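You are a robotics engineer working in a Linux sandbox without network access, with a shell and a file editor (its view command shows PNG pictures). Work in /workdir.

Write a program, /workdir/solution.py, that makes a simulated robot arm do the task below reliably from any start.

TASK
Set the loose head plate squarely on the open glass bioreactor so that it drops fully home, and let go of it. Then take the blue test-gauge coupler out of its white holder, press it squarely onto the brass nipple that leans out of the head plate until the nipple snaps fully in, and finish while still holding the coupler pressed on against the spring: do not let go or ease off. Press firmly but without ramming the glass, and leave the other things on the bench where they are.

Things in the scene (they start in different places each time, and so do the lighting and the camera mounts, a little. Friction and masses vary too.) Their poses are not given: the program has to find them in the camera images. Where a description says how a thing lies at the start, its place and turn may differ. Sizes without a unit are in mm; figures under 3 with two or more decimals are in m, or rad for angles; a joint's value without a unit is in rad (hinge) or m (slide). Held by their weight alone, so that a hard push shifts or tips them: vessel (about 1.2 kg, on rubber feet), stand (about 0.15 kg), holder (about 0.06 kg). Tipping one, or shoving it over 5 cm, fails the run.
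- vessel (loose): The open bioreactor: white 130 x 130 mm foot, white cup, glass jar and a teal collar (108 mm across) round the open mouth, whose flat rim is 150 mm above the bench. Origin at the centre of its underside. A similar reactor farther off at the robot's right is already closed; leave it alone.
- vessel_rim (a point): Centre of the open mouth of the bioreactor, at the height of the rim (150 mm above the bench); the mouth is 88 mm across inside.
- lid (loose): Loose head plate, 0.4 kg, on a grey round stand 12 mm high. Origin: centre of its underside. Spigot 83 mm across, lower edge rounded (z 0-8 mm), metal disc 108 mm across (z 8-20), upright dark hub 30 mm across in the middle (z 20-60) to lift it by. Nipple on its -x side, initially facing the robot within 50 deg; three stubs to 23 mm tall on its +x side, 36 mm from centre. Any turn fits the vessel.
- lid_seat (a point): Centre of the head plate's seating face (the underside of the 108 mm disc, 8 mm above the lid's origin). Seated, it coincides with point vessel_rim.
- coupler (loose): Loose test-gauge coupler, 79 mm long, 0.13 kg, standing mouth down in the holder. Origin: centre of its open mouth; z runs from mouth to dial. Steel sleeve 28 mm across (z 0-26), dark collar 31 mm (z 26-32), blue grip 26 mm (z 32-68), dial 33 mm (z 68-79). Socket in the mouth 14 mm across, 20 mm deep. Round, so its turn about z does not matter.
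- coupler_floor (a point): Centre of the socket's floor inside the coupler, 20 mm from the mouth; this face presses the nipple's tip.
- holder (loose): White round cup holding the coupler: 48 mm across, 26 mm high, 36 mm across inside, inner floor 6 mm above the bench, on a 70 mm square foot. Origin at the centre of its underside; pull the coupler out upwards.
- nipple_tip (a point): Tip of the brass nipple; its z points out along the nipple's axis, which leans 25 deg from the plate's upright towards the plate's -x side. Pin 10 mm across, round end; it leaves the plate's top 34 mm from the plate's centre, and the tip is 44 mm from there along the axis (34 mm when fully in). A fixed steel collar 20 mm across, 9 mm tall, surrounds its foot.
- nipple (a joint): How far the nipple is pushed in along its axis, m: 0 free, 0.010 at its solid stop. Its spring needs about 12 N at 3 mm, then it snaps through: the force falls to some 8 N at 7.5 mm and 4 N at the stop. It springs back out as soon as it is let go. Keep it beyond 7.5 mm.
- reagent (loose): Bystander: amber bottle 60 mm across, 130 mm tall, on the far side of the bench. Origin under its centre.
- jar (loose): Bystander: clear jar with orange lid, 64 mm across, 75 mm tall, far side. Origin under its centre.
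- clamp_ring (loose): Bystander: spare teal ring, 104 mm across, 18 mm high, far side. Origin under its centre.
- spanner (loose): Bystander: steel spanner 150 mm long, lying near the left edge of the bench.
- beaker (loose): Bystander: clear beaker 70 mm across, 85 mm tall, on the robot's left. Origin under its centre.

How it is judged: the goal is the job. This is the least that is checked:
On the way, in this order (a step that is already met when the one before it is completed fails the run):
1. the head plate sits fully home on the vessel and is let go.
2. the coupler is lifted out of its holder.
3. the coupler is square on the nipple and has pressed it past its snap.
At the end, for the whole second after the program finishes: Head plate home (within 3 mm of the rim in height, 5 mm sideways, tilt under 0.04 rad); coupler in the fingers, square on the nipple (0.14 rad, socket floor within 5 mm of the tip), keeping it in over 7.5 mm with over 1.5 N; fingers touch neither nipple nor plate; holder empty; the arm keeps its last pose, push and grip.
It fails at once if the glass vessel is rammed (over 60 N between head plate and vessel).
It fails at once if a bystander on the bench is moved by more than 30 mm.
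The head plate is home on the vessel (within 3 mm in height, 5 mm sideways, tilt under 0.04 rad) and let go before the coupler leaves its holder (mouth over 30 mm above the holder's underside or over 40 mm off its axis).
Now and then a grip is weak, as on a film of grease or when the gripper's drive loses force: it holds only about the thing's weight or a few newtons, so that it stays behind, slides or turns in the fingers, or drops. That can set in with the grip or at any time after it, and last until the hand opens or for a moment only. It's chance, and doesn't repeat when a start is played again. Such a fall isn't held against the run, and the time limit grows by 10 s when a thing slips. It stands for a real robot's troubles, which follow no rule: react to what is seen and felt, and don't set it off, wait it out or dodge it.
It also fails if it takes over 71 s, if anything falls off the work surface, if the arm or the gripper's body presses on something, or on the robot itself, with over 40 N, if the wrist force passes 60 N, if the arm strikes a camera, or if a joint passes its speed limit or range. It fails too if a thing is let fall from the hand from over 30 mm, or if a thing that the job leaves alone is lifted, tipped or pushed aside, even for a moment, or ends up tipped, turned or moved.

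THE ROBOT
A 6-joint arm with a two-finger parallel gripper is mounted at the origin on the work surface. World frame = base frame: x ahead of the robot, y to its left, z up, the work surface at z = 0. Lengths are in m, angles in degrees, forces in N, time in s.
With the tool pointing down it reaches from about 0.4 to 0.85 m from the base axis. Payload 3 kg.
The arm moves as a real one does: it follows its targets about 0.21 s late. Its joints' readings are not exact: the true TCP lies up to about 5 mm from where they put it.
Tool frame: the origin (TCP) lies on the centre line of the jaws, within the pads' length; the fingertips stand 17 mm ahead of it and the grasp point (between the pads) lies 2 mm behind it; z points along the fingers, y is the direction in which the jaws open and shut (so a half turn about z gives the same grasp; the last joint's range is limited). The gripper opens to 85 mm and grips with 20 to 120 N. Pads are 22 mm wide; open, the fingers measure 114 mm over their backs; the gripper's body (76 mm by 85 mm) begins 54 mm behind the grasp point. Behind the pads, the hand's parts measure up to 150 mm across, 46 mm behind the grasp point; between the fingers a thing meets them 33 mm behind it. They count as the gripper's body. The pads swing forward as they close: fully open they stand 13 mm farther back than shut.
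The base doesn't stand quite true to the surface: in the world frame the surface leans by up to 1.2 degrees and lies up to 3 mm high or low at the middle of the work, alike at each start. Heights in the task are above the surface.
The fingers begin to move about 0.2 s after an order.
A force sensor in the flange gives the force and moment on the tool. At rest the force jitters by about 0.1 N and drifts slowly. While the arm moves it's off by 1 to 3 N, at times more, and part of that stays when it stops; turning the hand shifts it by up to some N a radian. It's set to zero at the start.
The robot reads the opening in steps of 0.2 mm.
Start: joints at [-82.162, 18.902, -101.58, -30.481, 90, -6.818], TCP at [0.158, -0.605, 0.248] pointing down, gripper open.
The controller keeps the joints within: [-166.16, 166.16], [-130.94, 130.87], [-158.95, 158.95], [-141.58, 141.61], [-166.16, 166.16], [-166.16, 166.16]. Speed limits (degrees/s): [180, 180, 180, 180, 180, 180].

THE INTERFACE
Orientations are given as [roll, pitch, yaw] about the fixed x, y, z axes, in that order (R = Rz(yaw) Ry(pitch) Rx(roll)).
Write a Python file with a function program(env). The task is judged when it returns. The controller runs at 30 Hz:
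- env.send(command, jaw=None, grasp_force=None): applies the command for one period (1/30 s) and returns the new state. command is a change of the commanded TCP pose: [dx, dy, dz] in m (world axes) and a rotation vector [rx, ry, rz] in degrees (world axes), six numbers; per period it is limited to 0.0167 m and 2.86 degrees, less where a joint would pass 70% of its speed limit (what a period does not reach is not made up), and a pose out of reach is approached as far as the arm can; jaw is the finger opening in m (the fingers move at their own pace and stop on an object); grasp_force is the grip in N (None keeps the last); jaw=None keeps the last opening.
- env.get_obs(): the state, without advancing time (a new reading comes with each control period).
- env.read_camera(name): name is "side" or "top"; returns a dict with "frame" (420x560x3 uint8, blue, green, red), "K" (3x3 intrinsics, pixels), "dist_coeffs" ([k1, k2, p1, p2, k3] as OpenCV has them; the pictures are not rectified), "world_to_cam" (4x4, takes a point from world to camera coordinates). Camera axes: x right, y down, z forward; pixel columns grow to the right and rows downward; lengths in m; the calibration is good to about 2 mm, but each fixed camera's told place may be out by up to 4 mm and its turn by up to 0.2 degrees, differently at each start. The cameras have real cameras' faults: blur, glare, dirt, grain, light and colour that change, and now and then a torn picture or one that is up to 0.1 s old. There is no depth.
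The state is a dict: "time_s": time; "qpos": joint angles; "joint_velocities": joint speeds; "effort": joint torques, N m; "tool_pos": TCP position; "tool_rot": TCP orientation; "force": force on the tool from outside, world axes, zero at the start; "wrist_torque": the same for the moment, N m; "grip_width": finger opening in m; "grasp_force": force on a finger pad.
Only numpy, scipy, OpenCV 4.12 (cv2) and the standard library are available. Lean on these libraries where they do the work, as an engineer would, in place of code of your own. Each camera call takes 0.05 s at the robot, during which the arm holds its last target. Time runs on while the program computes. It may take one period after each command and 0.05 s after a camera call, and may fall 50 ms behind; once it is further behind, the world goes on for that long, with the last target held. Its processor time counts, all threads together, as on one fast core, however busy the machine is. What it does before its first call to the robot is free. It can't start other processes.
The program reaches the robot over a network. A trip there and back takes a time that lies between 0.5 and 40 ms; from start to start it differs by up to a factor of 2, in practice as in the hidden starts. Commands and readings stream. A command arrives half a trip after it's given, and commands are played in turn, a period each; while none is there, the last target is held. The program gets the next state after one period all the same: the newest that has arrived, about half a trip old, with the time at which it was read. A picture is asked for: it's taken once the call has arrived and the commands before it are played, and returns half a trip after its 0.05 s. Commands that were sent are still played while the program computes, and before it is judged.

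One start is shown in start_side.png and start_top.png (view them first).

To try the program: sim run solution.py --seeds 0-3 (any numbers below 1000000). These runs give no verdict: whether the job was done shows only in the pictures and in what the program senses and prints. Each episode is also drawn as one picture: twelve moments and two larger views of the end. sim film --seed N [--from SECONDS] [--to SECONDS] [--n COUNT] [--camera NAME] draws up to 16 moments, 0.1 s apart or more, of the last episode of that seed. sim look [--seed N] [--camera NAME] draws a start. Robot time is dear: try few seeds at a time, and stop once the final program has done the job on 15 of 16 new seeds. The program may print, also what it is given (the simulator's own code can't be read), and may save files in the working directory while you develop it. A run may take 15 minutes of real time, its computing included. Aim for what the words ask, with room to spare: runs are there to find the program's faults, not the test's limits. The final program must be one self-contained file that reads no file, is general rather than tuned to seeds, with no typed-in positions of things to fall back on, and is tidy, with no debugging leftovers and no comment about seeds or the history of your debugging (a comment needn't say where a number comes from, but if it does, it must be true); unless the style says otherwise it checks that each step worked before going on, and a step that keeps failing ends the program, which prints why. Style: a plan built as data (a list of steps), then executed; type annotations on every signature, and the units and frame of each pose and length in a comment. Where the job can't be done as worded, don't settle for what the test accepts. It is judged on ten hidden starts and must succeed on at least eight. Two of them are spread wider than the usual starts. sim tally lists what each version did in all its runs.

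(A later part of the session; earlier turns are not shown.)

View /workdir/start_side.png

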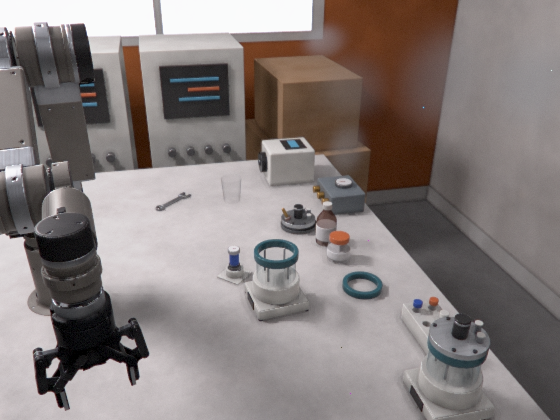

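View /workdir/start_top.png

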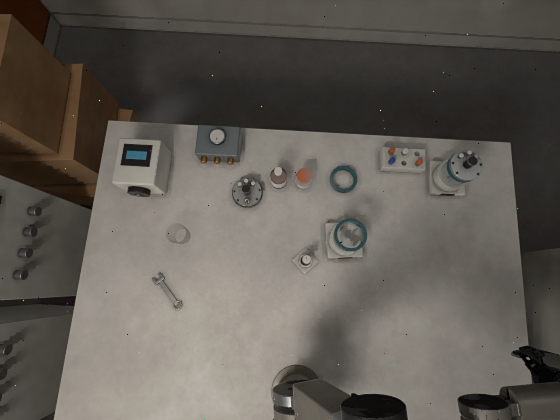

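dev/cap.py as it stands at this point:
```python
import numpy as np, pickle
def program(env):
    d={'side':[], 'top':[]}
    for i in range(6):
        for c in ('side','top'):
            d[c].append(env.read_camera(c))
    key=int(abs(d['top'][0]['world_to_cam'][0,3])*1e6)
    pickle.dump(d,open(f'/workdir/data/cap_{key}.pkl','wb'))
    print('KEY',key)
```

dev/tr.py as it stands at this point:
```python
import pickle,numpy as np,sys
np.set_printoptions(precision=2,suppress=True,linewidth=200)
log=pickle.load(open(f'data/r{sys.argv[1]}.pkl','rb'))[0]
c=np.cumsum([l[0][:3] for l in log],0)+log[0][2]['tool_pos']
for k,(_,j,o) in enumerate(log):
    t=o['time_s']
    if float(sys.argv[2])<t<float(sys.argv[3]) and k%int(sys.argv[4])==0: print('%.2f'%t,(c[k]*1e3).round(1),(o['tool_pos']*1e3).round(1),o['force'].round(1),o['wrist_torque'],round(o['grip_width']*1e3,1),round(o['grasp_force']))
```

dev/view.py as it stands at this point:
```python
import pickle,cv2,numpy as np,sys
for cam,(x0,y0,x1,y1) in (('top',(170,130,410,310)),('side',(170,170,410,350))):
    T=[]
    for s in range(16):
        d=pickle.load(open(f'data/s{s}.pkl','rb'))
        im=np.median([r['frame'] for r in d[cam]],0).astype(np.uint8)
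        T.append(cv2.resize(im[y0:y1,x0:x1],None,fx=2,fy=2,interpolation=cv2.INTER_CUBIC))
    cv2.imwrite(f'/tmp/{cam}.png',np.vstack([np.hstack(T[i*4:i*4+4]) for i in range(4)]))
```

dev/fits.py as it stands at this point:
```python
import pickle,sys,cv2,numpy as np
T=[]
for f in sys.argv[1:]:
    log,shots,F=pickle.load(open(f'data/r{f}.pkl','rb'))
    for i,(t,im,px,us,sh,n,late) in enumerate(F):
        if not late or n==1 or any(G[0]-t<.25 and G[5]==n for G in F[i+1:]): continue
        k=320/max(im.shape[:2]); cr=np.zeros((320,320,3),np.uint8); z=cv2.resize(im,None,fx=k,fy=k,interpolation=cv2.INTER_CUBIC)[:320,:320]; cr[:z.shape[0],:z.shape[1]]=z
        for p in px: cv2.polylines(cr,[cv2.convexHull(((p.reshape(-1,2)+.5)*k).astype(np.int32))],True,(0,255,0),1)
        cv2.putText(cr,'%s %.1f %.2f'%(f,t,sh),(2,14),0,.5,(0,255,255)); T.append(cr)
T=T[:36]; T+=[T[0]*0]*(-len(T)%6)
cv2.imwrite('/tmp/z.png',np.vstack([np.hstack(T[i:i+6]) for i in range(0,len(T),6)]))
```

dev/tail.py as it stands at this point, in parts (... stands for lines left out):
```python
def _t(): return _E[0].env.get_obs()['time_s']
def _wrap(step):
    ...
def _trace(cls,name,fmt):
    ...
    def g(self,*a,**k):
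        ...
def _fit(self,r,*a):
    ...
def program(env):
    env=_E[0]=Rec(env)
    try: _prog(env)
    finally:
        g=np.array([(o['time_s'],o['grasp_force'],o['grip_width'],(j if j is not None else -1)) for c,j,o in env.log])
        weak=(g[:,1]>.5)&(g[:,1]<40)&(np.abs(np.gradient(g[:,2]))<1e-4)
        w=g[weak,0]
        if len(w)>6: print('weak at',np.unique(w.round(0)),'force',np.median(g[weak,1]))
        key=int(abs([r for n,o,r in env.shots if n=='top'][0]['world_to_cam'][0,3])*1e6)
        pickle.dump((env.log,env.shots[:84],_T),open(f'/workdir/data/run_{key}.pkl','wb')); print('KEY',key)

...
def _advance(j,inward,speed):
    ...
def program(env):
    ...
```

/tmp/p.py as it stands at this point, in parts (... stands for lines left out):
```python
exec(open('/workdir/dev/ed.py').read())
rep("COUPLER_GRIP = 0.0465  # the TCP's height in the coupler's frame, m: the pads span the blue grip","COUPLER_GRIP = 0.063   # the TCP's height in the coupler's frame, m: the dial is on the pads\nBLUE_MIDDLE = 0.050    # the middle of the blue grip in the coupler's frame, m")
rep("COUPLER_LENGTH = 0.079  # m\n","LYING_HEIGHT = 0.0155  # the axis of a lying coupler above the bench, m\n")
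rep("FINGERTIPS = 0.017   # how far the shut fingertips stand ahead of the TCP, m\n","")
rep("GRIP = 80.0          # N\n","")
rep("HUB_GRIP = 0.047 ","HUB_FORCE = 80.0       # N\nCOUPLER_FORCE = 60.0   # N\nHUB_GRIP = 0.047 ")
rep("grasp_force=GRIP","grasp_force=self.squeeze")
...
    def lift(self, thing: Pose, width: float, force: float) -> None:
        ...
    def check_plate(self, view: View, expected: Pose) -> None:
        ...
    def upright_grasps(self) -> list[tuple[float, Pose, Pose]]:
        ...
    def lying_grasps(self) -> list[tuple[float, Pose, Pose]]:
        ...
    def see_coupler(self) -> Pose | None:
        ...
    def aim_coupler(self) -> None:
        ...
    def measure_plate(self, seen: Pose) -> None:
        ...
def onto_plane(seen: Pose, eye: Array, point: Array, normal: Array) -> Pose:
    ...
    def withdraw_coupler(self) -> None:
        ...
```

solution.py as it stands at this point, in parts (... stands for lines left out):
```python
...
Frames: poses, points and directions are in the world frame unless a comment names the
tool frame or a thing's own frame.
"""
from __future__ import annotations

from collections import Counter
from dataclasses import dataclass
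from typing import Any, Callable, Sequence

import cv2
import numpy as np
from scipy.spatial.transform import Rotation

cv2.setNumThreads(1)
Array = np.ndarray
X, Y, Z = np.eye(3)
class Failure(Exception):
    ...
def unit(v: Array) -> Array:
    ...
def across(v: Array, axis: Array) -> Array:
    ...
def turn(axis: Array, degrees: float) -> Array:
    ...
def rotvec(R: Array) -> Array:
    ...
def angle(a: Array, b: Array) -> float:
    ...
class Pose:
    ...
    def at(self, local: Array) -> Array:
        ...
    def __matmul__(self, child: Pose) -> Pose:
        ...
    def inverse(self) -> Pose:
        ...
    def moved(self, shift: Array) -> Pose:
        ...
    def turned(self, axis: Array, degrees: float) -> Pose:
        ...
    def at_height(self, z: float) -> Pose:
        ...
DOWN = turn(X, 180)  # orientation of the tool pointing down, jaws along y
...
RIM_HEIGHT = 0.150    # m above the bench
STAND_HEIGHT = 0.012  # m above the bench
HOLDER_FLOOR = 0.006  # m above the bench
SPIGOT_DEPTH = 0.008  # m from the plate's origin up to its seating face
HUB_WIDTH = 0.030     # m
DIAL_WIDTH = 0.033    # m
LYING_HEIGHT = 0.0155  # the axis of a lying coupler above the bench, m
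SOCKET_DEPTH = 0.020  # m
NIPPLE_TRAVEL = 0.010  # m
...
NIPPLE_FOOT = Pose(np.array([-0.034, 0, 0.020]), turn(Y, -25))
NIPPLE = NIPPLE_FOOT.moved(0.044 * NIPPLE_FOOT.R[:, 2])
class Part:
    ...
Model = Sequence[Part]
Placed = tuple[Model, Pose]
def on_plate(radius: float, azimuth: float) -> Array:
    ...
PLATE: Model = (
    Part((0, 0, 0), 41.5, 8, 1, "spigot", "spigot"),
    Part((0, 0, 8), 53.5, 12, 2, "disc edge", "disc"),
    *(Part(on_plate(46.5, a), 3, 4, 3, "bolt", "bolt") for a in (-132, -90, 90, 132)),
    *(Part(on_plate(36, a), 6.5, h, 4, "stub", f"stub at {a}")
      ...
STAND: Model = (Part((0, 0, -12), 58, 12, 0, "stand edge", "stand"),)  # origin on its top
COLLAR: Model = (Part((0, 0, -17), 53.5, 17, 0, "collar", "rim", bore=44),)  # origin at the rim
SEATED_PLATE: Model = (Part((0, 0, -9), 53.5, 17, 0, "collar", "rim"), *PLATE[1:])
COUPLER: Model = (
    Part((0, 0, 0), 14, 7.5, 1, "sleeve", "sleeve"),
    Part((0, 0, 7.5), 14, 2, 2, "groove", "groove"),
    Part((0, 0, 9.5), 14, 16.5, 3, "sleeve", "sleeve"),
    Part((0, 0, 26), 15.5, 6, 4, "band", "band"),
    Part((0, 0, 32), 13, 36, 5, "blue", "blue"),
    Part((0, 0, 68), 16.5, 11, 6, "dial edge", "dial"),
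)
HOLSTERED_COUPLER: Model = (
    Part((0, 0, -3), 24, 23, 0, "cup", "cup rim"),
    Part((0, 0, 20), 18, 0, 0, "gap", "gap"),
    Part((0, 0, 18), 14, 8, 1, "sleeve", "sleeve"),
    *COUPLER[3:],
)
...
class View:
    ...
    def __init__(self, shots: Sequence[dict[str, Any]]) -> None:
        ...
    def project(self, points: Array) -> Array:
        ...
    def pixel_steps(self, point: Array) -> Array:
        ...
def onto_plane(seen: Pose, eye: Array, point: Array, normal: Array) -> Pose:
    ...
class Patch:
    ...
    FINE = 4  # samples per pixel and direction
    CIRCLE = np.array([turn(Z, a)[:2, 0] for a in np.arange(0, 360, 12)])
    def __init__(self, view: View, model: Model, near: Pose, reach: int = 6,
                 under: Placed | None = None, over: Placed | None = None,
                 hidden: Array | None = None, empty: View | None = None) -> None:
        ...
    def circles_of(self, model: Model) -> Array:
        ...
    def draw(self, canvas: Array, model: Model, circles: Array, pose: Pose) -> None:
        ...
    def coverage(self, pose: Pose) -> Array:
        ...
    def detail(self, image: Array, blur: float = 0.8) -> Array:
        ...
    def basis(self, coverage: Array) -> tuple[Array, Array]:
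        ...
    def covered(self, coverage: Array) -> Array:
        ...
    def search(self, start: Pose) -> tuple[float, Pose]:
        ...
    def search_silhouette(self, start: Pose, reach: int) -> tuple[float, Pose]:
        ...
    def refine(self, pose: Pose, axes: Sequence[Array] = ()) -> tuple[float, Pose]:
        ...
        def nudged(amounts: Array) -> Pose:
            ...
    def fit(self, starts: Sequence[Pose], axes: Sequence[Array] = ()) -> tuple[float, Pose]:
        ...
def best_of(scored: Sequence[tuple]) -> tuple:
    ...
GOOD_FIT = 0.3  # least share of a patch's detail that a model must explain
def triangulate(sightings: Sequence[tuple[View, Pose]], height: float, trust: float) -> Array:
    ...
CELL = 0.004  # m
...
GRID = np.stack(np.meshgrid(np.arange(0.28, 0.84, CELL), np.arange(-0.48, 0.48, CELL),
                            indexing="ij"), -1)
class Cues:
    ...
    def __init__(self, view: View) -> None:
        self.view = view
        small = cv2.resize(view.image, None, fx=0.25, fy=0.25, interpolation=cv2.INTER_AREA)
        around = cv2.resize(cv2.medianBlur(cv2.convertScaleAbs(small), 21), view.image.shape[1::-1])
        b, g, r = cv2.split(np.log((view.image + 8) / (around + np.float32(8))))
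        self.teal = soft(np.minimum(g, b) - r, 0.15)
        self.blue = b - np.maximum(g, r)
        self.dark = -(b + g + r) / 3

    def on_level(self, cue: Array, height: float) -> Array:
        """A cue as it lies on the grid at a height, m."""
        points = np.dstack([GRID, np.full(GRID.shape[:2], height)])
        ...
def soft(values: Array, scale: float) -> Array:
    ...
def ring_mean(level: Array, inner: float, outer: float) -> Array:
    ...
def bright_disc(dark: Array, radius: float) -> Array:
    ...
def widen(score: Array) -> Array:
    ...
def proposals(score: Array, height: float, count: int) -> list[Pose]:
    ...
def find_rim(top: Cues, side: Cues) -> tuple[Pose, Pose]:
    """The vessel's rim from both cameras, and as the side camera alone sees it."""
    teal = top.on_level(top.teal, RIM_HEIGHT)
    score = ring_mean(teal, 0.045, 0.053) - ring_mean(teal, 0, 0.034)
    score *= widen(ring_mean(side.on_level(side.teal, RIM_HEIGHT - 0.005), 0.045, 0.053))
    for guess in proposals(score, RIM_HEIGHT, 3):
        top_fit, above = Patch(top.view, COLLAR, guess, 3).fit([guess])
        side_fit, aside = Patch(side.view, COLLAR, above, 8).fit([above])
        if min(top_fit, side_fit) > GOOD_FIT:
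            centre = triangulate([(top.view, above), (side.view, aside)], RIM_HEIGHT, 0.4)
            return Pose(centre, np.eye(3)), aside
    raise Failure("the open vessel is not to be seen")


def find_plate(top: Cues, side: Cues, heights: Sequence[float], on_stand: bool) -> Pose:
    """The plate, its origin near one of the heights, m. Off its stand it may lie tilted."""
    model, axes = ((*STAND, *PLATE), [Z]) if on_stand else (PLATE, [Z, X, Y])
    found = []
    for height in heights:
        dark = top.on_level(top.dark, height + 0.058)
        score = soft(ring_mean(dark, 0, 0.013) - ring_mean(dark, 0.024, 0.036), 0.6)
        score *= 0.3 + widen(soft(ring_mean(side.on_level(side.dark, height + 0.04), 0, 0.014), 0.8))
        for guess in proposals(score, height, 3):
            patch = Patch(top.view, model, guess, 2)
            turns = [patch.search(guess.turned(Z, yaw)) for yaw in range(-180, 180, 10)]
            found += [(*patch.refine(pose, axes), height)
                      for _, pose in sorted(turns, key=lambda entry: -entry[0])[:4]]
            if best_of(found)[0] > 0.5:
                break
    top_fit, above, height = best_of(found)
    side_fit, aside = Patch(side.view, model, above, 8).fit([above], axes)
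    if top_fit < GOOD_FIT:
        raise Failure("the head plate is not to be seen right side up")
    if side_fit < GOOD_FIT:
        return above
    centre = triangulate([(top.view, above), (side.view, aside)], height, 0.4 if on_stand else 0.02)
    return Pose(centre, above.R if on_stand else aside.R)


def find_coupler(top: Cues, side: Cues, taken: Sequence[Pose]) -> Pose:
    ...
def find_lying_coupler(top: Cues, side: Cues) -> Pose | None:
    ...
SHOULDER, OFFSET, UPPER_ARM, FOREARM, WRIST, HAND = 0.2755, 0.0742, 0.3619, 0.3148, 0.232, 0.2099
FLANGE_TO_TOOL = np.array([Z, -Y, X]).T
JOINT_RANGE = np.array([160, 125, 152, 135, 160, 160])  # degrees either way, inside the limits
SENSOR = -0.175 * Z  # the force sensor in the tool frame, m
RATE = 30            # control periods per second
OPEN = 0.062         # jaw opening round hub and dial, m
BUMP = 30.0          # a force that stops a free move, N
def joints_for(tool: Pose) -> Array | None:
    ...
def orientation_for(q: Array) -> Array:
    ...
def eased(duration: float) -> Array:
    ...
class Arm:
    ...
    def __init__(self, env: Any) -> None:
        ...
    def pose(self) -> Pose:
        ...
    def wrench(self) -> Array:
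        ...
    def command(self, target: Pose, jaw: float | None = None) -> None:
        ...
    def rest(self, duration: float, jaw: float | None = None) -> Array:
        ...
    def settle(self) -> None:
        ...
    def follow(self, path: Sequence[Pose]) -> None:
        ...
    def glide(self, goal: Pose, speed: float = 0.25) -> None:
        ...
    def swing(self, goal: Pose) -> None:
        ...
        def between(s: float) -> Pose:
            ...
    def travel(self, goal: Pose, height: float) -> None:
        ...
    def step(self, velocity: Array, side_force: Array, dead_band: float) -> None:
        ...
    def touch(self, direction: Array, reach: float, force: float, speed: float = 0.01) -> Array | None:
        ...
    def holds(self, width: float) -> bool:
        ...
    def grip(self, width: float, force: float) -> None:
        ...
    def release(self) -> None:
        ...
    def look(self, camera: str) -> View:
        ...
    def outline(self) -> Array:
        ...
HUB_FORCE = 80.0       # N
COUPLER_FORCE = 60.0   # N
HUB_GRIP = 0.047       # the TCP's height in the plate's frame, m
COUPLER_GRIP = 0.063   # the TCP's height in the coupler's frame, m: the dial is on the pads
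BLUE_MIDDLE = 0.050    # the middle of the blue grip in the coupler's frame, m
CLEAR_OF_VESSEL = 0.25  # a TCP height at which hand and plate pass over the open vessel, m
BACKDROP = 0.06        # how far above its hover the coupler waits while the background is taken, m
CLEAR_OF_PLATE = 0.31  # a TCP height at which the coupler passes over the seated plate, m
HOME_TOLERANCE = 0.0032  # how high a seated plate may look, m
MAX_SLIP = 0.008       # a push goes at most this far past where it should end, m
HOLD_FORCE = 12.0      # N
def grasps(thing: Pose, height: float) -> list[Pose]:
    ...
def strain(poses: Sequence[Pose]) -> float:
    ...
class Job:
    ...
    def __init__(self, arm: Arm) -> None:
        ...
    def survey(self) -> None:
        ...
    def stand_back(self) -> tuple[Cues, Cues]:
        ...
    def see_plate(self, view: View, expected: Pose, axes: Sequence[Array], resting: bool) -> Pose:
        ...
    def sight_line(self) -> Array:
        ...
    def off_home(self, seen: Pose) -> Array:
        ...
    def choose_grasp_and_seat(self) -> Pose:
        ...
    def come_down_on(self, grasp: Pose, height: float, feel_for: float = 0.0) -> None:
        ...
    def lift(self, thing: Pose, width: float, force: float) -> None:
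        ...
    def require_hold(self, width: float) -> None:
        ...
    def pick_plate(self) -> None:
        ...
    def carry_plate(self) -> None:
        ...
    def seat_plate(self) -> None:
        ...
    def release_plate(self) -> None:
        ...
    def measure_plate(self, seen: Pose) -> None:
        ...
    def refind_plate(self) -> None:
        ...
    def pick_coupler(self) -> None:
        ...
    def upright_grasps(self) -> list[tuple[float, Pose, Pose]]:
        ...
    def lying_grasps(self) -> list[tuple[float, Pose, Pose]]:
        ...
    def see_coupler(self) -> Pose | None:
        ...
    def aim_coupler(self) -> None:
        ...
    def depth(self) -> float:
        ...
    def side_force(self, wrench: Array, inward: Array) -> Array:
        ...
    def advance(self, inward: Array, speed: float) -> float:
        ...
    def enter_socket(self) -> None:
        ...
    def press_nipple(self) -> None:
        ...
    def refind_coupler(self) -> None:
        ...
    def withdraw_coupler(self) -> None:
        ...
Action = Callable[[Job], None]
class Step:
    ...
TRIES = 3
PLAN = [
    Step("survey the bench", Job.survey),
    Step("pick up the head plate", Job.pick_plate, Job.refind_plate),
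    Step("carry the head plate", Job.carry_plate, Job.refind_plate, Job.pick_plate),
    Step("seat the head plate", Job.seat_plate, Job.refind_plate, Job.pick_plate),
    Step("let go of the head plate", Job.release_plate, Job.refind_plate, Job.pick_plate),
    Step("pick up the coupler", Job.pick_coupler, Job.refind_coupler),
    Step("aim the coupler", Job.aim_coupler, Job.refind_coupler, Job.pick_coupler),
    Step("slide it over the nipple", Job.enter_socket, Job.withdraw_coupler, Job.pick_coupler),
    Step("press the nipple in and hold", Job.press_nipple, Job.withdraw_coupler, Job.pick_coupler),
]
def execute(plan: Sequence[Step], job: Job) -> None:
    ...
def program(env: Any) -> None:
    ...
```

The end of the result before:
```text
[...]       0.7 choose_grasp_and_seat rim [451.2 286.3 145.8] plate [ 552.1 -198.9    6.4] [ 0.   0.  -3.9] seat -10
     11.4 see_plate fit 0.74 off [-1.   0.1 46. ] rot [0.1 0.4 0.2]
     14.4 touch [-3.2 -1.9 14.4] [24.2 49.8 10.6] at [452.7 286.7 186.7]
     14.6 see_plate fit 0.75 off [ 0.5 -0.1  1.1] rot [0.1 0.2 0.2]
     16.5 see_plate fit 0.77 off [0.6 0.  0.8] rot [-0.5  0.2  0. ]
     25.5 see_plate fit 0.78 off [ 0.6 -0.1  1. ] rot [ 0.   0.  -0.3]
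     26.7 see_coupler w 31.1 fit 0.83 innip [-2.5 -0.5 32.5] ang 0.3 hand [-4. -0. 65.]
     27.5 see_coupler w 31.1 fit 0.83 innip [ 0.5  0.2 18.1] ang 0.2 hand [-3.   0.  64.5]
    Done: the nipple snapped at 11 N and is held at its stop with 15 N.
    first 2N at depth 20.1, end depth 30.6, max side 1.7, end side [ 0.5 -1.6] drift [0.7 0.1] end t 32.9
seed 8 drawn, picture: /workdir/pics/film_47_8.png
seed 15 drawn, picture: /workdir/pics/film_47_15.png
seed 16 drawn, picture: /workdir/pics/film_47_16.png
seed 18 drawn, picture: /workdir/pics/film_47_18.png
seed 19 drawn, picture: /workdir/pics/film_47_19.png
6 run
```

```bash
cd /workdir; sed -i 's/for c,j,o in env.log\])$/for c,j,o in env.log]+[(0,0,0,0)]*2)/' dev/tail.py; cat > dev/cap.sh <<'E'
cd /workdir; sim run dev/cap.py --seeds $1 > /tmp/o; python3 - <<'P'
import re,os
t=open('/tmp/o').read()
for s,k in zip(re.findall(r'seed (\d+):',t),re.findall(r'KEY (\d+)',t)): os.rename(f'data/cap_{k}.pkl',f'data/s{s}.pkl')
P
E
bash dev/cap.sh 17; python3 -c "
import pickle,cv2,numpy as np
d=pickle.load(open('data/s17.pkl','rb'))
cv2.imwrite('/tmp/z.png',cv2.resize(np.hstack([d['top'][0]['frame'],d['side'][0]['frame']]),None,fx=1.7,fy=1.7,interpolation=cv2.INTER_CUBIC))"; python3 dev/tr.py 8 31.8 36 3
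```

View /tmp/z.png

```text
31.82 [474.4 317.8 264.6] [474.2 317.8 267.2] [6.4 0.3 0.5] [ 0.09  0.39 -0.07] 30.9 59
31.93 [474.4 317.8 264.6] [474.6 317.8 266.5] [ 6.  -0.1  0.3] [ 0.1   0.4  -0.06] 30.9 59
32.02 [474.4 317.8 264.6] [474.8 317.9 266.2] [6.2 0.2 0.1] [ 0.09  0.38 -0.07] 30.9 59
32.12 [474.4 317.8 264.6] [474.9 317.9 266.2] [ 6.  -0.1  0.2] [ 0.09  0.39 -0.07] 30.9 59
32.23 [474.8 317.7 263.8] [474.9 317.9 266.1] [5.9 0.1 0.5] [ 0.09  0.38 -0.07] 30.9 59
32.33 [475.4 317.6 262.5] [475.1 317.9 265.9] [ 6.1 -0.1  0. ] [ 0.09  0.39 -0.07] 30.9 59
32.42 [476.  317.5 261.2] [475.4 317.9 265.2] [ 5.3 -0.2 -0. ] [ 0.1   0.39 -0.07] 30.9 59
32.52 [476.6 317.4 260. ] [476.  317.8 264.2] [5.  0.2 0.1] [ 0.09  0.4  -0.06] 30.9 59
32.62 [477.1 317.3 258.7] [476.2 317.5 262.4] [ 5.8  0.2 -0.3] [ 0.09  0.4  -0.07] 30.9 59
32.73 [477.7 317.2 257.4] [476.6 317.3 260.8] [ 6.  -0.3  1. ] [ 0.1   0.4  -0.06] 30.9 59
32.83 [478.3 317.1 256.2] [477.1 317.2 259.6] [ 5.1 -0.2  2.5] [ 0.06  0.41 -0.09] 30.9 59
32.92 [478.5 317.1 255.8] [477.8 317.2 258.7] [3.7 0.5 5.5] [ 0.05  0.34 -0.08] 30.9 60
33.02 [475.9 317.5 261.3] [478.3 317.  257.8] [ 3.6 -0.4  6.3] [-0.18  0.3  -0.19] 30.9 60
33.12 [473.4 317.9 266.9] [478.3 317.  257.8] [ 3.8 -0.7  4.1] [-0.26  0.37 -0.24] 30.9 60
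33.23 [473.4 316.4 266.9] [477.  316.2 259.9] [ 6.5  0.7 -1.2] [ 0.1   0.4  -0.07] 30.9 59
33.33 [474.3 311.3 265.7] [475.9 315.5 263.5] [6.  1.3 1.1] [ 0.13  0.28 -0.06] 30.9 59
33.42 [474.5 309.8 265.3] [474.3 314.6 264.9] [6.3 0.8 0.4] [ 0.09  0.37 -0.08] 30.9 59
33.52 [474.5 309.8 265.3] [473.1 313.  264.3] [6.5 0.7 0. ] [ 0.09  0.39 -0.08] 30.9 59
33.62 [474.5 309.8 265.3] [473.1 311.3 263.9] [6.6 0.4 0.5] [ 0.09  0.39 -0.09] 30.9 59
33.73 [474.5 309.8 265.3] [473.4 310.4 264.2] [6.3 0.1 0.2] [ 0.1   0.38 -0.09] 30.9 59
33.83 [474.5 309.8 265.3] [473.9 310.  264.9] [ 6.4  0.3 -0.1] [ 0.09  0.38 -0.08] 30.9 59
33.92 [474.5 309.8 265.3] [474.1 309.8 265.3] [6.5 0.2 0.2] [ 0.1   0.39 -0.08] 30.9 59
34.02 [475.1 309.7 264. ] [474.3 309.6 265.5] [6.  0.2 0.3] [ 0.09  0.39 -0.06] 30.9 59
34.12 [475.7 309.6 262.7] [474.6 309.5 266. ] [ 6.4  0.2 -0.1] [ 0.09  0.38 -0.07] 30.9 59
34.23 [476.3 309.5 261.5] [475.1 309.5 267. ] [ 5.7  0.2 -0.4] [ 0.1   0.39 -0.07] 30.9 59
34.33 [476.9 309.4 260.2] [475.7 309.4 266.8] [6.  0.4 0.3] [ 0.1   0.39 -0.07] 30.9 59
34.42 [477.4 309.3 258.9] [476.3 309.4 264.7] [6.2 0.4 0.6] [ 0.1   0.39 -0.07] 30.9 59
34.52 [478.  309.2 257.7] [476.9 309.3 262.5] [6.  0.7 0.7] [ 0.1   0.4  -0.08] 30.9 59
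34.62 [478.6 309.1 256.4] [477.5 309.2 260.7] [ 5.8  0.5 -0. ] [ 0.09  0.38 -0.08] 30.9 59
34.73 [479.2 309.  255.1] [477.8 308.9 258.6] [6.  0.6 0.6] [ 0.1   0.4  -0.08] 30.9 59
34.83 [479.8 308.9 253.8] [478.3 308.8 257.1] [5.9 0.8 1.4] [ 0.15  0.33 -0.05] 30.9 59
34.92 [480.4 308.8 252.6] [478.9 308.8 255.9] [6.4 1.2 1.3] [0.28 0.21 0.02] 30.9 59
35.02 [480.9 308.8 251.5] [479.5 308.7 254.5] [6.8 0.7 1.1] [0.24 0.22 0.  ] 30.9 59
35.12 [481.5 308.8 250.4] [480.1 308.5 253.2] [6.9 1.2 0.4] [ 0.23  0.24 -0.01] 30.9 59
35.23 [482.  308.7 249.3] [480.6 308.4 252. ] [6.6 1.3 1.2] [ 0.23  0.24 -0.01] 30.9 59
35.33 [482.6 308.7 248.2] [481.1 308.3 250.8] [6.1 0.5 1.1] [ 0.2   0.23 -0.02] 30.9 59
35.42 [483.1 308.6 247. ] [481.5 308.4 249.6] [6.1 0.6 1.8] [ 0.23  0.23 -0.01] 30.9 59
35.52 [483.7 308.5 245.8] [482.1 308.3 248.3] [6.5 0.8 1.5] [ 0.23  0.25 -0.01] 30.9 59
35.62 [484.2 308.5 244.7] [482.6 308.1 247.1] [6.3 0.7 0.7] [ 0.22  0.24 -0.  ] 30.9 59
35.73 [484.8 308.4 243.6] [483.1 308.  245.9] [6.5 1.2 0.8] [ 0.23  0.24 -0.  ] 30.9 59
35.83 [485.3 308.4 242.5] [483.6 307.8 244.7] [7.4 0.9 1.4] [ 0.22  0.25 -0.01] 30.9 59
35.92 [485.9 308.3 241.3] [484.  307.9 243.3] [6.9 1.2 0.9] [ 0.21  0.22 -0.02] 30.9 59
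```

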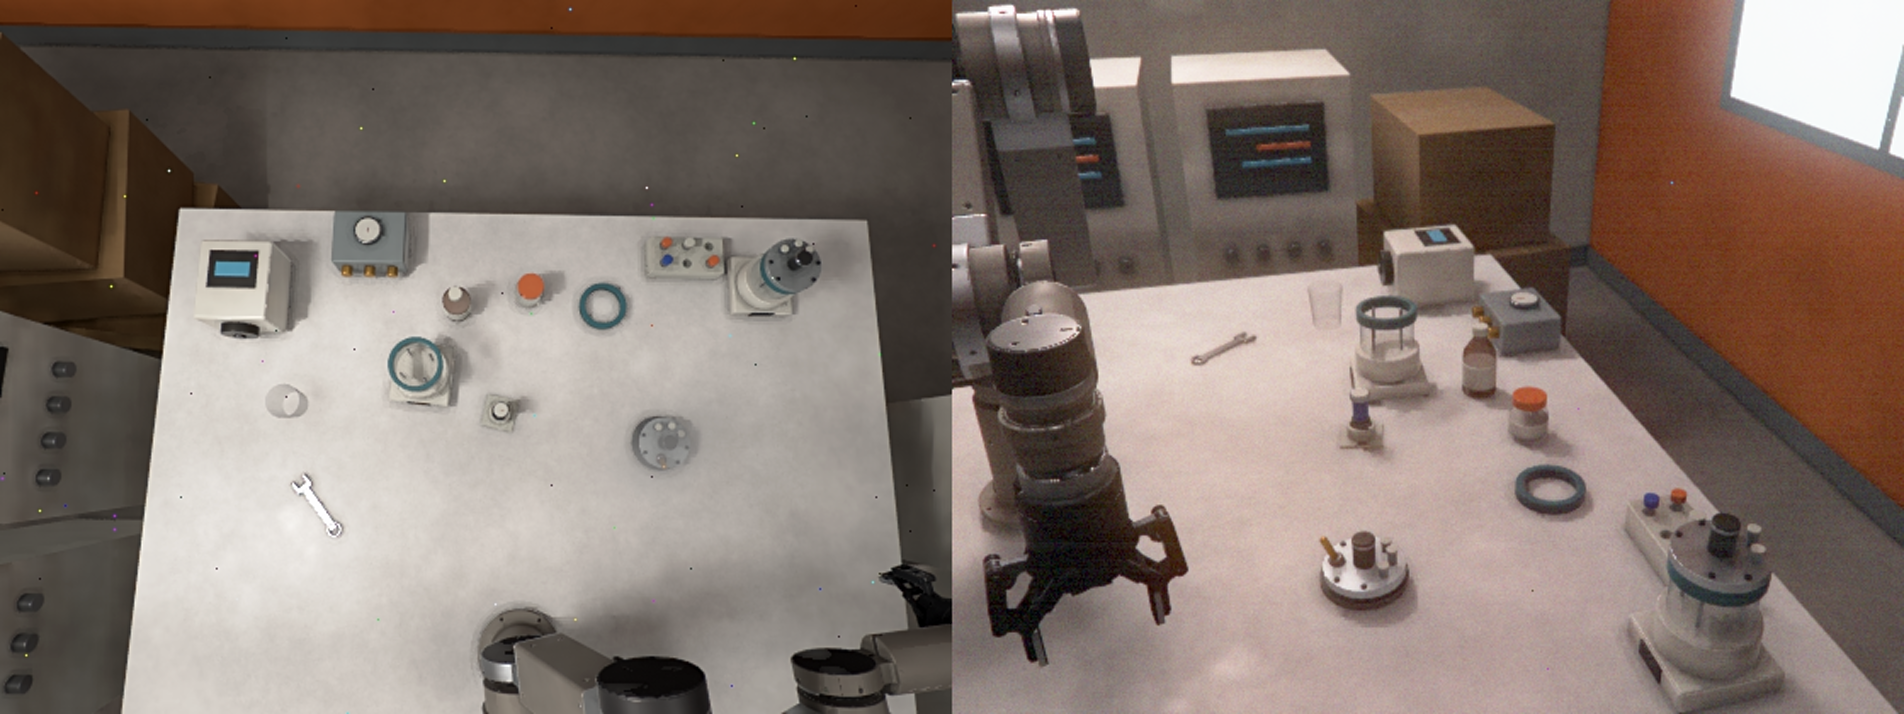

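```bash
cd /workdir; bash dev/cap.sh 100-123; cat > /tmp/p.py <<'E'
exec(open('/workdir/dev/ed.py').read())
between("    model, axes = ((*STAND","    side_fit, aside = Patch(side.view, model",'''    model, axes = ((*STAND, *PLATE), [Z]) if on_stand else (PLATE, [Z, X, Y])
    guesses = []
    for height in heights:
        hub, disc = (top.on_level(top.dark, height + z) for z in (0.058, 0.01))
        score = (soft(ring_mean(hub, 0, 0.013) - ring_mean(hub, 0.024, 0.036), 0.6)
                 - bright_disc(hub, HUB_WIDTH / 2) - bright_disc(disc, 0.056))
        score *= 0.5 + widen(soft(ring_mean(side.on_level(side.dark, height + 0.04), 0, 0.014), 0.5))
        guesses += [Patch(top.view, model, guess, 3).search(guess) for guess in proposals(score, height, 8)]
    found = []
    for _, guess in sorted(guesses, key=lambda entry: -entry[0])[:4]:
        patch = Patch(top.view, model, guess, 1)
        turns = [patch.search(guess.turned(Z, yaw)) for yaw in range(-180, 180, 10)]
        found += [patch.refine(pose, axes) for _, pose in sorted(turns, key=lambda entry: -entry[0])[:4]]
        if best_of(found)[0] > 0.55:
            break
    top_fit, above = best_of(found)
    height = min(heights, key=lambda h: abs(h - above.p[2]))
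''')
between("    score = ring_mean(teal, 0.045","    raise Failure(\"the open vessel",'''    dark = top.on_level(top.dark, RIM_HEIGHT)
    score = (ring_mean(teal, 0.045, 0.053) - ring_mean(teal, 0, 0.034)
             + (bright_disc(dark, 0.044) - bright_disc(dark, 0.054)) / 2)
    score *= 0.3 + widen(ring_mean(side.on_level(side.teal, RIM_HEIGHT - 0.005), 0.045, 0.053))
    found = []
    for guess in proposals(score, RIM_HEIGHT, 5):
        top_fit, above = Patch(top.view, COLLAR, guess, 3).fit([guess])
        side_fit, aside = Patch(side.view, COLLAR, above, 8).fit([above])
        found.append((min(top_fit, side_fit), above, aside))
        if min(top_fit, side_fit) > 0.5:
            break
    worse_fit, above, aside = best_of(found)
    if worse_fit > GOOD_FIT:
        return Pose(triangulate([(top.view, above), (side.view, aside)], RIM_HEIGHT, 0.4), np.eye(3)), aside
''')
save()
E
python3 /tmp/p.py; cat > dev/t10.py <<'E'
import sys; sys.path.insert(0,'.')
from solution import *
import pickle,time,glob,re
from multiprocessing import Pool
np.set_printoptions(precision=0,suppress=True,linewidth=200)
def surv(d):
    top,side=Cues(View(d['top'][:3])),Cues(View(d['side'][:3]))
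    rim=find_rim(top,side)[0]; pl=find_plate(top,side,[.012],True); return rim,pl,find_coupler(top,side,[rim,pl])
def one(s):
    d=pickle.load(open(f'data/s{s}.pkl','rb')); t=time.process_time()
    try: r=surv(d)
    except Failure as f: return f'{s} FAIL {f}',None
    out=f'{s} {r[0].p*1e3} {r[1].p*1e3} {rotvec(r[1].R)[2]:.0f} {r[2].p*1e3} {time.process_time()-t:.2f}'
    rng=np.random.default_rng(s); T=[]
    for cam in ('top','side'):
        v=View(d[cam][:3])
        for k,n in enumerate(('rim','plate','coupler')):
            c=v.project(r[k].p+(.04*Z if k else 0)); T.append(cv2.resize(cv2.getRectSubPix(v.image,(64,64),c.tolist()),(100,100)).clip(0,255).astype(np.uint8))
            yy,xx=np.mgrid[:420,:560]; a=(.75*np.exp(-((xx-c[0])**2+(yy-c[1])**2)/2/30**2))[...,None]
            e=dict(d); e[cam]=[{**x,'frame':(x['frame']*(1-a)+a*200+rng.normal(0,2,a.shape)*a).clip(0,255).astype(np.uint8)} for x in d[cam]]
            try:
                q=surv(e); err=max(np.linalg.norm(x.p-y.p) for x,y in zip(q,r))*1e3; ye=np.linalg.norm(rotvec(q[1].R@r[1].R.T))
                if err>4 or ye>3: out+=f' | {cam} {n} {err:.0f}mm {ye:.0f}deg'
            except Failure as f: out+=f' | {cam} {n} F:{str(f)[4:12]}'
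    return out,np.hstack(T)
S=sorted(int(re.search(r's(\d+)',f[4:])[1]) for f in glob.glob('data/s*.pkl'))
R=Pool(4).map(one,S)
for o,_ in R: print(o)
T=[t for _,t in R if t is not None]; T+=[T[0]*0]*(-len(T)%3)
cv2.imwrite('/tmp/z.png',np.vstack([np.hstack(T[i:i+3]) for i in range(0,len(T),3)]))
E
OMP_NUM_THREADS=1 python3 dev/t10.py
```

View /tmp/z.png

```text
0 [655. 152. 148.] [ 625. -234.    8.] -53 [420.  44.   3.] 0.28 | side plate 137mm 103deg
1 [ 464. -169.  142.] [592. 228.   7.] 13 [446.  37.   6.] 0.49
2 [629. 190. 151.] [ 628. -256.   12.] -33 [510.   4.   6.] 0.45 | top plate 196mm 125deg | side plate 136mm 17deg | side coupler F:coupler 
3 [619. 114. 146.] [ 609. -270.    8.] 15 [432.  -1.   2.] 0.27 | top plate 176mm 38deg | side plate 175mm 46deg
4 [ 524. -281.  143.] [605. 209.   9.] -21 [427.  88.   2.] 0.24 | side plate 386mm 6deg
5 [ 406. -148.  147.] [ 732. -209.    1.] -33 [456.  49.   6.] 0.51 | top plate 482mm 21deg | top coupler 0mm 4deg | side plate 482mm 21deg
6 [511. 288. 149.] [ 699. -135.   12.] 21 [544. -36.   5.] 0.30 | top plate F:coupler  | side plate F:coupler 
7 [589. 279. 149.] [ 584. -145.   10.] -32 [417. -50.   4.] 0.25 | top plate 151mm 47deg
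8 [553. 300. 146.] [ 603. -196.    8.] -27 [427. -89.   1.] 0.27 | top plate 600mm 127deg | side plate 148mm 14deg
9 [627. 240. 150.] [ 651. -240.   10.] -56 [502. -33.   4.] 0.27 | top plate F:coupler  | side rim F:coupler  | side plate F:coupler 
10 [ 475. -338.  146.] [528. 205.  13.] -16 [479.  -2.   5.] 0.24 | side plate 266mm 145deg
11 [ 416. -280.  146.] [630. 287.  13.] -6 [456.  23.   5.] 0.46 | top coupler F:coupler 
12 [564. 337. 149.] [ 621. -161.    9.] 25 [449.  76.   3.] 0.27 | top plate 494mm 25deg | side plate 493mm 25deg
13 [ 636. -104.  146.] [522. 308.   9.] 46 [498.   7.   3.] 0.24 | side plate F:head pla | side coupler F:coupler 
14 [582. 119. 145.] [ 502. -157.    6.] -28 [414.  62.   0.] 0.44 | top plate 214mm 14deg | side plate 507mm 85deg | side coupler F:coupler 
15 FAIL the coupler is not to be seen in its holder
17 [563. 220. 147.] [ 425. -297.    5.] -16 [484.  51.   2.] 0.31 | top plate 768mm 113deg | side plate 326mm 73deg | side coupler F:coupler 
100 [ 635. -217.  146.] [602. 329.  11.] -6 [436. -94.   2.] 0.26 | top plate F:coupler  | side plate F:coupler 
101 [501. 259. 146.] [ 551. -265.    7.] -8 [570. -58.   2.] 0.28 | top plate 686mm 105deg | side plate 686mm 105deg
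102 [503. 266. 143.] [ 488. -325.    3.] -39 [443.  37.  -1.] 0.24 | side plate 748mm 41deg
103 FAIL the coupler is not to be seen in its holder
104 [ 546. -304.  144.] [550. 356.  10.] 10 [435.   2.   3.] 0.30 | top plate 708mm 72deg
105 [657. 179. 146.] [ 584. -182.    5.] 46 [486.  -4.  -0.] 0.27
106 FAIL the coupler is not to be seen in its holder
107 [ 679. -198.  146.] [569. 220.   9.] -34 [515. -48.   2.] 0.23 | side plate 260mm 133deg
108 [587. 153. 151.] [ 566. -373.   10.] 19 [496. -91.   6.] 0.24 | top plate F:coupler  | side plate F:coupler 
109 [ 490. -329.  149.] [596. 235.  15.] -5 [547.  23.   8.] 0.28 | top plate 400mm 54deg | side plate 399mm 35deg
110 [610. 344. 146.] [ 637. -283.    9.] -36 [528.  41.   3.] 0.30 | side plate 604mm 37deg
111 [597. 281. 154.] [ 607. -349.   13.] 2 [512. -28.   8.] 0.29 | top plate 226mm 14deg | side plate 226mm 15deg
112 [ 497. -221.  143.] [584. 288.   8.] 38 [468.   6.   1.] 0.25 | top plate 470mm 11deg | side plate 470mm 11deg
113 FAIL the coupler is not to be seen in its holder
114 [550. 152. 152.] [ 469. -194.   12.] -49 [434.  14.   7.] 0.24 | top plate 588mm 49deg | side plate 588mm 49deg | side coupler F:coupler 
115 [ 594. -218.  144.] [563. 194.   8.] -27 [540.  48.   1.] 0.45 | top plate 365mm 45deg | top coupler F:coupler  | side plate 365mm 46deg
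116 [595. 296. 150.] [ 495. -242.    8.] -56 [587.  28.   5.] 0.25 | top rim F:coupler  | top plate F:coupler  | side plate 685mm 154deg
117 [553. 167. 147.] [ 643. -180.    8.] -0 [543. -69.   2.] 0.28 | top plate 467mm 118deg | side plate 458mm 103deg | side coupler F:coupler 
118 [ 518. -260.  146.] [631. 254.  11.] 4 [427. -93.   3.] 0.26 | side plate F:coupler 
119 FAIL the coupler is not to be seen in its holder
120 [ 666. -153.  145.] [644. 210.   9.] 11 [432. -87.   0.] 0.24 | side plate 545mm 75deg
121 [ 495. -256.  148.] [637. 109.  14.] 27 [487. -58.   6.] 0.39 | top plate 297mm 105deg | side plate F:coupler  | side coupler F:coupler 
122 [ 546. -344.  145.] [539. 194.   9.] -3 [ 537. -123.    7.] 0.25 | top plate 392mm 47deg | top coupler 6mm 0deg
123 [544. 118. 147.] [ 478. -223.    7.] -29 [473. -66.   2.] 0.26 | top plate 449mm 148deg | top coupler 6mm 0deg | side plate 449mm 148deg
```

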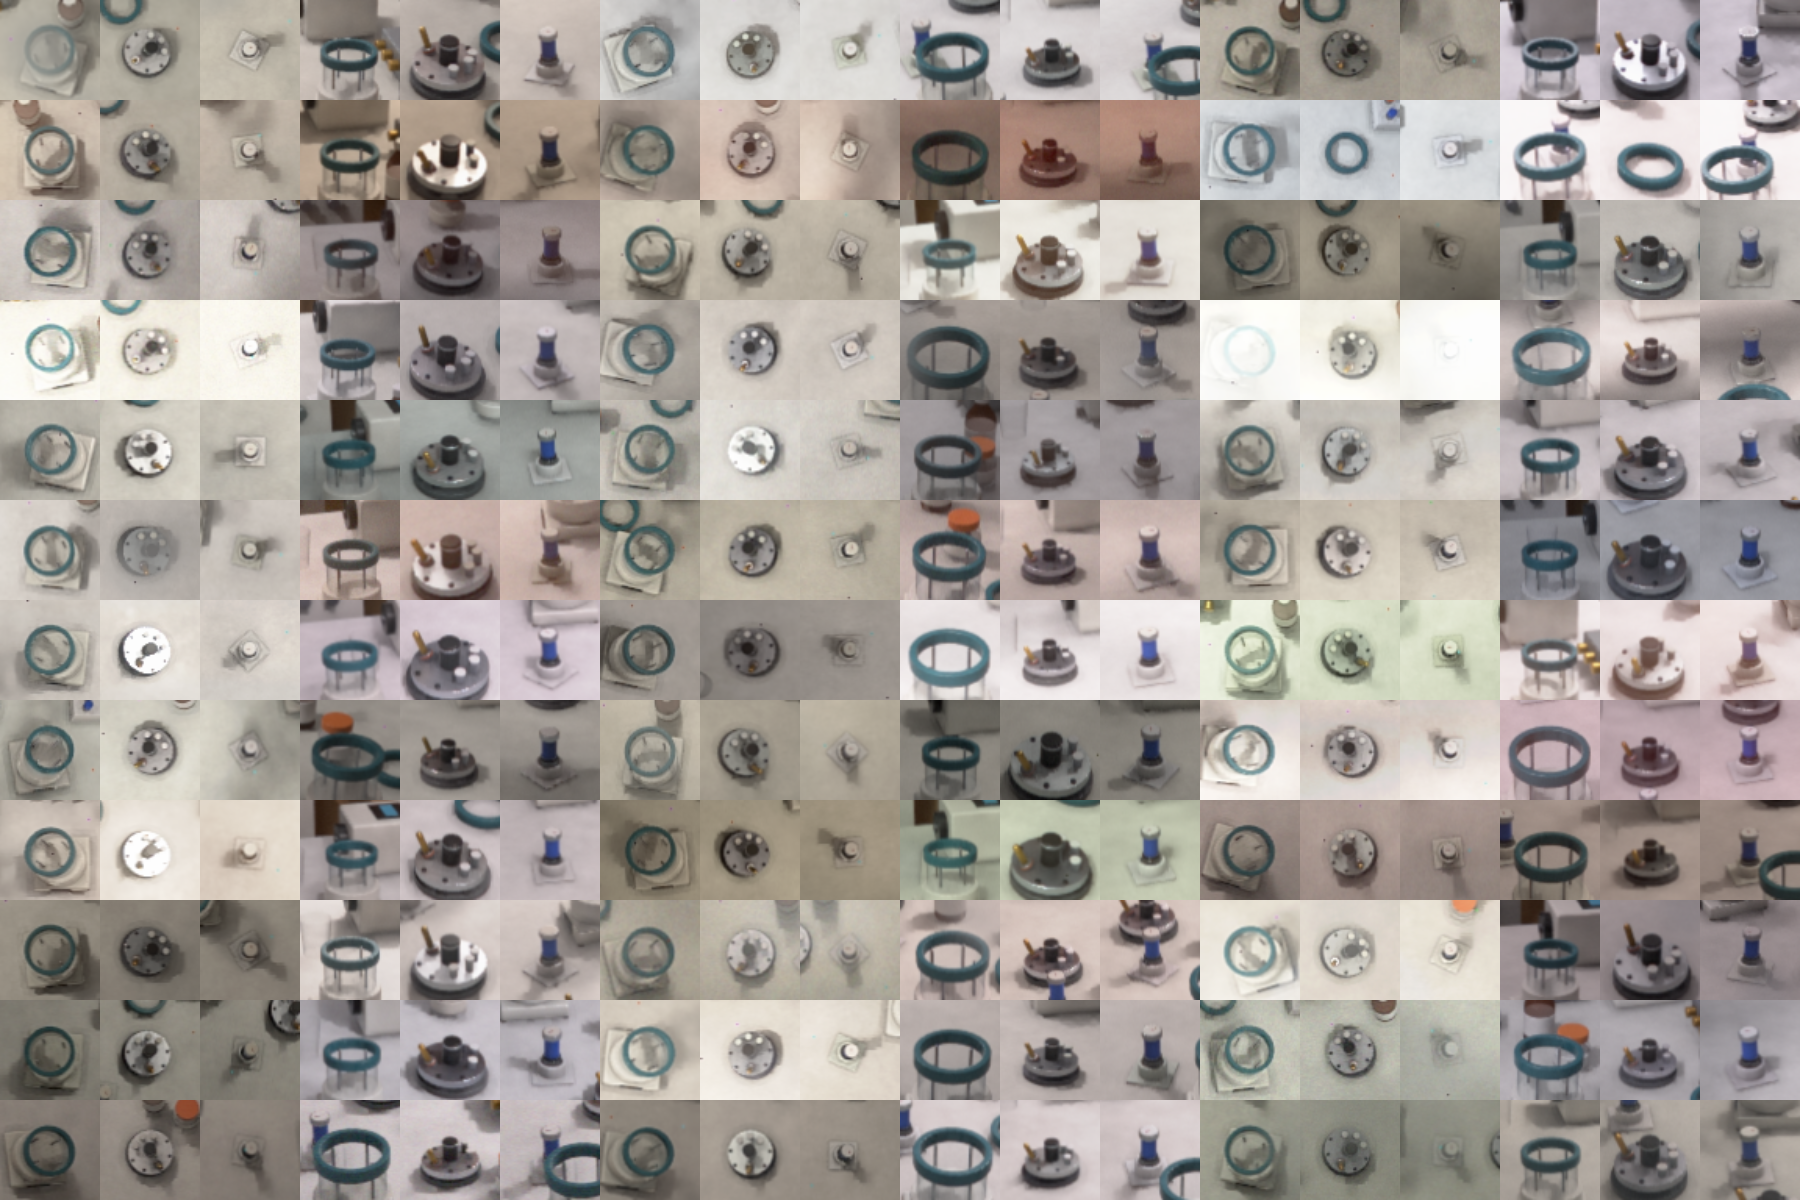

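```bash
cd /workdir; cat > /tmp/p.py <<'E'
exec(open('/workdir/dev/ed.py').read())
rep('''        self.dark = -(b + g + r) / 3
''','''        self.dark = -(b + g + r) / 3
        # Darkness in units of the local contrast, which glare and dirt on the lens leave alone.
        detail = self.dark - cv2.GaussianBlur(self.dark, (0, 0), 7)
        self.darker = detail / (np.sqrt(cv2.GaussianBlur(detail ** 2, (0, 0), 9)) + 0.02)
''')
between("    guesses = []","    side_fit, aside = Patch(side.view, model",'''    guesses = []
    for height in heights:
        hub, disc = (top.on_level(top.darker, height + z) for z in (0.055, 0.01))
        score = soft(ring_mean(hub, 0, 0.013) - ring_mean(hub, 0.024, 0.036), 2) - bright_disc(disc, 0.056)
        score *= 0.3 + widen(soft(ring_mean(side.on_level(side.darker, height + 0.04), 0, 0.014), 0.8))
        guesses.append(proposals(score, height, 6))
    found = []
    for guess in chain(*zip(*guesses)):
        guess = Patch(top.view, model, guess, 3).search(guess)[1]
        patch = Patch(top.view, model, guess, 1)
        turns = sorted((patch.search(guess.turned(Z, yaw)) for yaw in range(-180, 180, 10)),
                       key=lambda entry: -entry[0])
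        top_fit, above = best_of([patch.refine(pose, axes) for _, pose in turns[:3]])
        # Unlike rings and lids, the plate fits far better at one turn than at most others.
        found.append((top_fit * (top_fit - turns[len(turns) // 2][0]), top_fit, above))
        if found[-1][0] > 0.14:
            break
    _, top_fit, above = best_of(found)
    height = min(heights, key=lambda h: abs(h - above.p[2]))
''')
rep("from typing","from itertools import chain\nfrom typing")
save()
E
python3 /tmp/p.py; cat > dev/t11.py <<'E'
import sys; sys.path.insert(0,'.')
import solution as S
from solution import *
import pickle,glob,re
bo=S.best_of
def spy(L):
    if len(L[0])==3 and isinstance(L[0][1],float) and isinstance(L[0][2],Pose): print(' '.join('%.2f/%.2f'%x[:2] for x in L),end=' || ')
    return bo(L)
S.best_of=spy
for s in sorted(int(re.search(r's(\d+)',f[4:])[1]) for f in glob.glob('data/s*.pkl')):
    d=pickle.load(open(f'data/s{s}.pkl','rb')); top,side=Cues(View(d['top'][:3])),Cues(View(d['side'][:3])); print(s,end=': '); find_plate(top,side,[.012],True)
E
OMP_NUM_THREADS=1 python3 dev/t11.py; echo; OMP_NUM_THREADS=1 python3 dev/t10.py
```

```text
0: 0.02/0.29 0.15/0.70 || 1: 0.03/0.31 0.20/0.65 || 2: 0.22/0.76 || 3: 0.04/0.34 0.22/0.70 || 4: 0.04/0.31 0.17/0.73 || 5: 0.02/0.27 0.17/0.58 || 6: 0.04/0.32 0.20/0.74 || 7: 0.03/0.28 0.17/0.73 || 8: 0.03/0.30 0.12/0.61 0.01/0.19 0.01/0.13 0.03/0.29 0.01/0.31 || 9: 0.18/0.65 || 10: 0.02/0.29 0.24/0.70 || 11: 0.22/0.76 || 12: 0.12/0.67 0.03/0.26 0.01/0.32 0.01/0.18 0.09/0.41 0.05/0.27 || 13: 0.15/0.72 || 14: 0.18/0.73 || 15: 0.16/0.70 || 17: 0.02/0.28 0.19/0.73 || 100: 0.04/0.33 0.18/0.67 || 101: 0.03/0.31 0.19/0.68 || 102: 0.10/0.75 0.04/0.26 0.01/0.19 0.02/0.26 0.01/0.12 0.03/0.61 || 103: 0.04/0.30 0.13/0.75 0.02/0.28 0.02/0.46 0.03/0.35 0.01/0.29 || 104: 0.19/0.73 || 105: 0.03/0.26 0.17/0.79 || 106: 0.02/0.32 0.22/0.69 || 107: 0.02/0.27 0.21/0.68 || 108: 0.03/0.26 0.18/0.77 || 109: 0.17/0.73 || 110: 0.13/0.72 0.02/0.27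 0.05/0.31 0.04/0.28 0.01/0.18 0.04/0.64 || 111: 0.17/0.68 || 112: 0.05/0.31 0.15/0.65 || 113: 0.04/0.32 0.25/0.65 || 114: 0.24/0.71 || 115: 0.14/0.68 0.04/0.29 0.05/0.29 0.07/0.30 0.01/0.17 0.03/0.23 || 116: 0.02/0.31 0.25/0.78 || 117: 0.16/0.69 || 118: 0.02/0.25 0.21/0.69 || 119: 0.23/0.77 || 120: 0.19/0.71 || 121: 0.16/0.70 || 122: 0.12/0.75 0.03/0.29 0.13/0.75 0.06/0.60 0.03/0.25 0.02/0.19 || 123: 0.04/0.30 0.12/0.64 0.02/0.23 0.03/0.48 0.00/0.09 0.05/0.26 || 
0 [655. 152. 148.] [ 625. -234.    8.] -53 [420.  44.   3.] 0.33
1 [ 464. -169.  142.] [592. 228.   7.] 13 [446.  37.   6.] 0.59 | top plate F:head pla
2 [629. 190. 151.] [ 628. -256.   12.] -33 [510.   4.   6.] 0.42 | top plate 587mm 148deg | side coupler F:coupler 
3 [619. 114. 146.] [ 609. -270.    8.] 15 [432.  -1.   2.] 0.33 | top plate 176mm 41deg
4 [ 524. -281.  143.] [605. 209.   9.] -21 [427.  88.   2.] 0.36
5 [ 406. -148.  147.] [531. 229.  13.] -12 [456.  49.   6.] 0.53 | side coupler F:coupler 
6 [511. 288. 149.] [ 699. -135.   12.] 21 [544. -36.   5.] 0.36 | side plate 522mm 78deg
7 [589. 279. 149.] [ 584. -145.   10.] -33 [417. -50.   4.] 0.34
8 [553. 300. 146.] [ 603. -196.    8.] -27 [427. -89.   1.] 0.70
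9 [627. 240. 150.] [ 651. -240.   10.] -56 [502. -33.   4.] 0.22
10 [ 475. -338.  146.] [528. 205.  13.] -16 [479.  -2.   5.] 0.33
11 [ 416. -280.  146.] [630. 287.  13.] -7 [456.  23.   5.] 0.47 | top coupler F:coupler 
12 [564. 337. 149.] [ 621. -161.    9.] 25 [449.  76.   3.] 0.84
13 [ 636. -104.  146.] [522. 308.   9.] 46 [498.   7.   3.] 0.24 | side coupler F:coupler 
14 [582. 119. 145.] [ 502. -157.    6.] -28 [414.  62.   0.] 0.40 | side coupler F:coupler 
15 [473. 338. 146.] [ 477. -241.    6.] 22 [576. 112.   3.] 0.25
17 [563. 220. 147.] [ 425. -297.    5.] -16 [484.  51.   2.] 0.40 | top plate F:head pla | side coupler F:coupler 
100 [ 635. -217.  146.] [602. 329.  11.] -6 [436. -94.   2.] 0.36
101 [501. 259. 146.] [ 551. -265.    7.] -8 [570. -58.   2.] 0.37
102 [503. 266. 143.] [ 488. -325.    3.] -39 [443.  37.  -1.] 0.77 | top plate 1mm 179deg
103 FAIL the coupler is not to be seen in its holder
104 [ 546. -304.  144.] [550. 356.  10.] 10 [435.   2.   3.] 0.28
105 [657. 179. 146.] [ 584. -182.    5.] 46 [486.  -4.  -0.] 0.37
106 [594. 230. 146.] [ 608. -244.    8.] -49 [555. -68.   2.] 0.30 | top plate F:coupler 
107 [ 679. -198.  146.] [569. 220.   9.] -34 [515. -48.   2.] 0.32
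108 [587. 153. 151.] [ 566. -373.   10.] 19 [496. -91.   6.] 0.33
109 [ 490. -329.  149.] [596. 235.  15.] -5 [547.  23.   8.] 0.23
110 [610. 344. 146.] [ 637. -283.    9.] -36 [528.  41.   3.] 0.80
111 [597. 281. 154.] [ 607. -349.   13.] 2 [512. -28.   8.] 0.26 | top plate 3mm 6deg | side plate 226mm 52deg
112 [ 497. -221.  143.] [584. 288.   8.] 38 [468.   6.   1.] 0.30
113 [ 586. -261.  145.] [502. 277.  10.] 21 [ 442. -145.    1.] 0.38 | side coupler F:coupler 
114 [550. 152. 152.] [ 469. -194.   12.] -49 [434.  14.   7.] 0.22 | side coupler F:coupler 
115 [ 594. -218.  144.] [564. 194.   8.] -27 [540.  48.   1.] 0.97 | top coupler F:coupler 
116 [595. 296. 150.] [ 495. -242.    8.] -56 [587.  28.   5.] 0.31
117 [553. 167. 147.] [ 643. -180.    8.] 0 [543. -69.   2.] 0.23 | side coupler F:coupler 
118 [ 518. -260.  146.] [631. 254.  11.] 4 [427. -93.   3.] 0.34
119 [ 504. -286.  145.] [569. 270.  12.] 20 [504. -78.   6.] 0.45
120 [ 666. -153.  145.] [644. 210.   9.] 11 [432. -87.   0.] 0.22
121 [ 495. -256.  148.] [637. 109.  14.] 27 [487. -58.   6.] 0.40 | side coupler F:coupler 
122 [ 546. -344.  145.] [539. 194.   9.] -2 [ 537. -123.    7.] 0.75 | top coupler 6mm 0deg
123 [544. 118. 147.] [ 478. -223.    7.] -29 [473. -66.   2.] 0.76 | top coupler 6mm 0deg
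```

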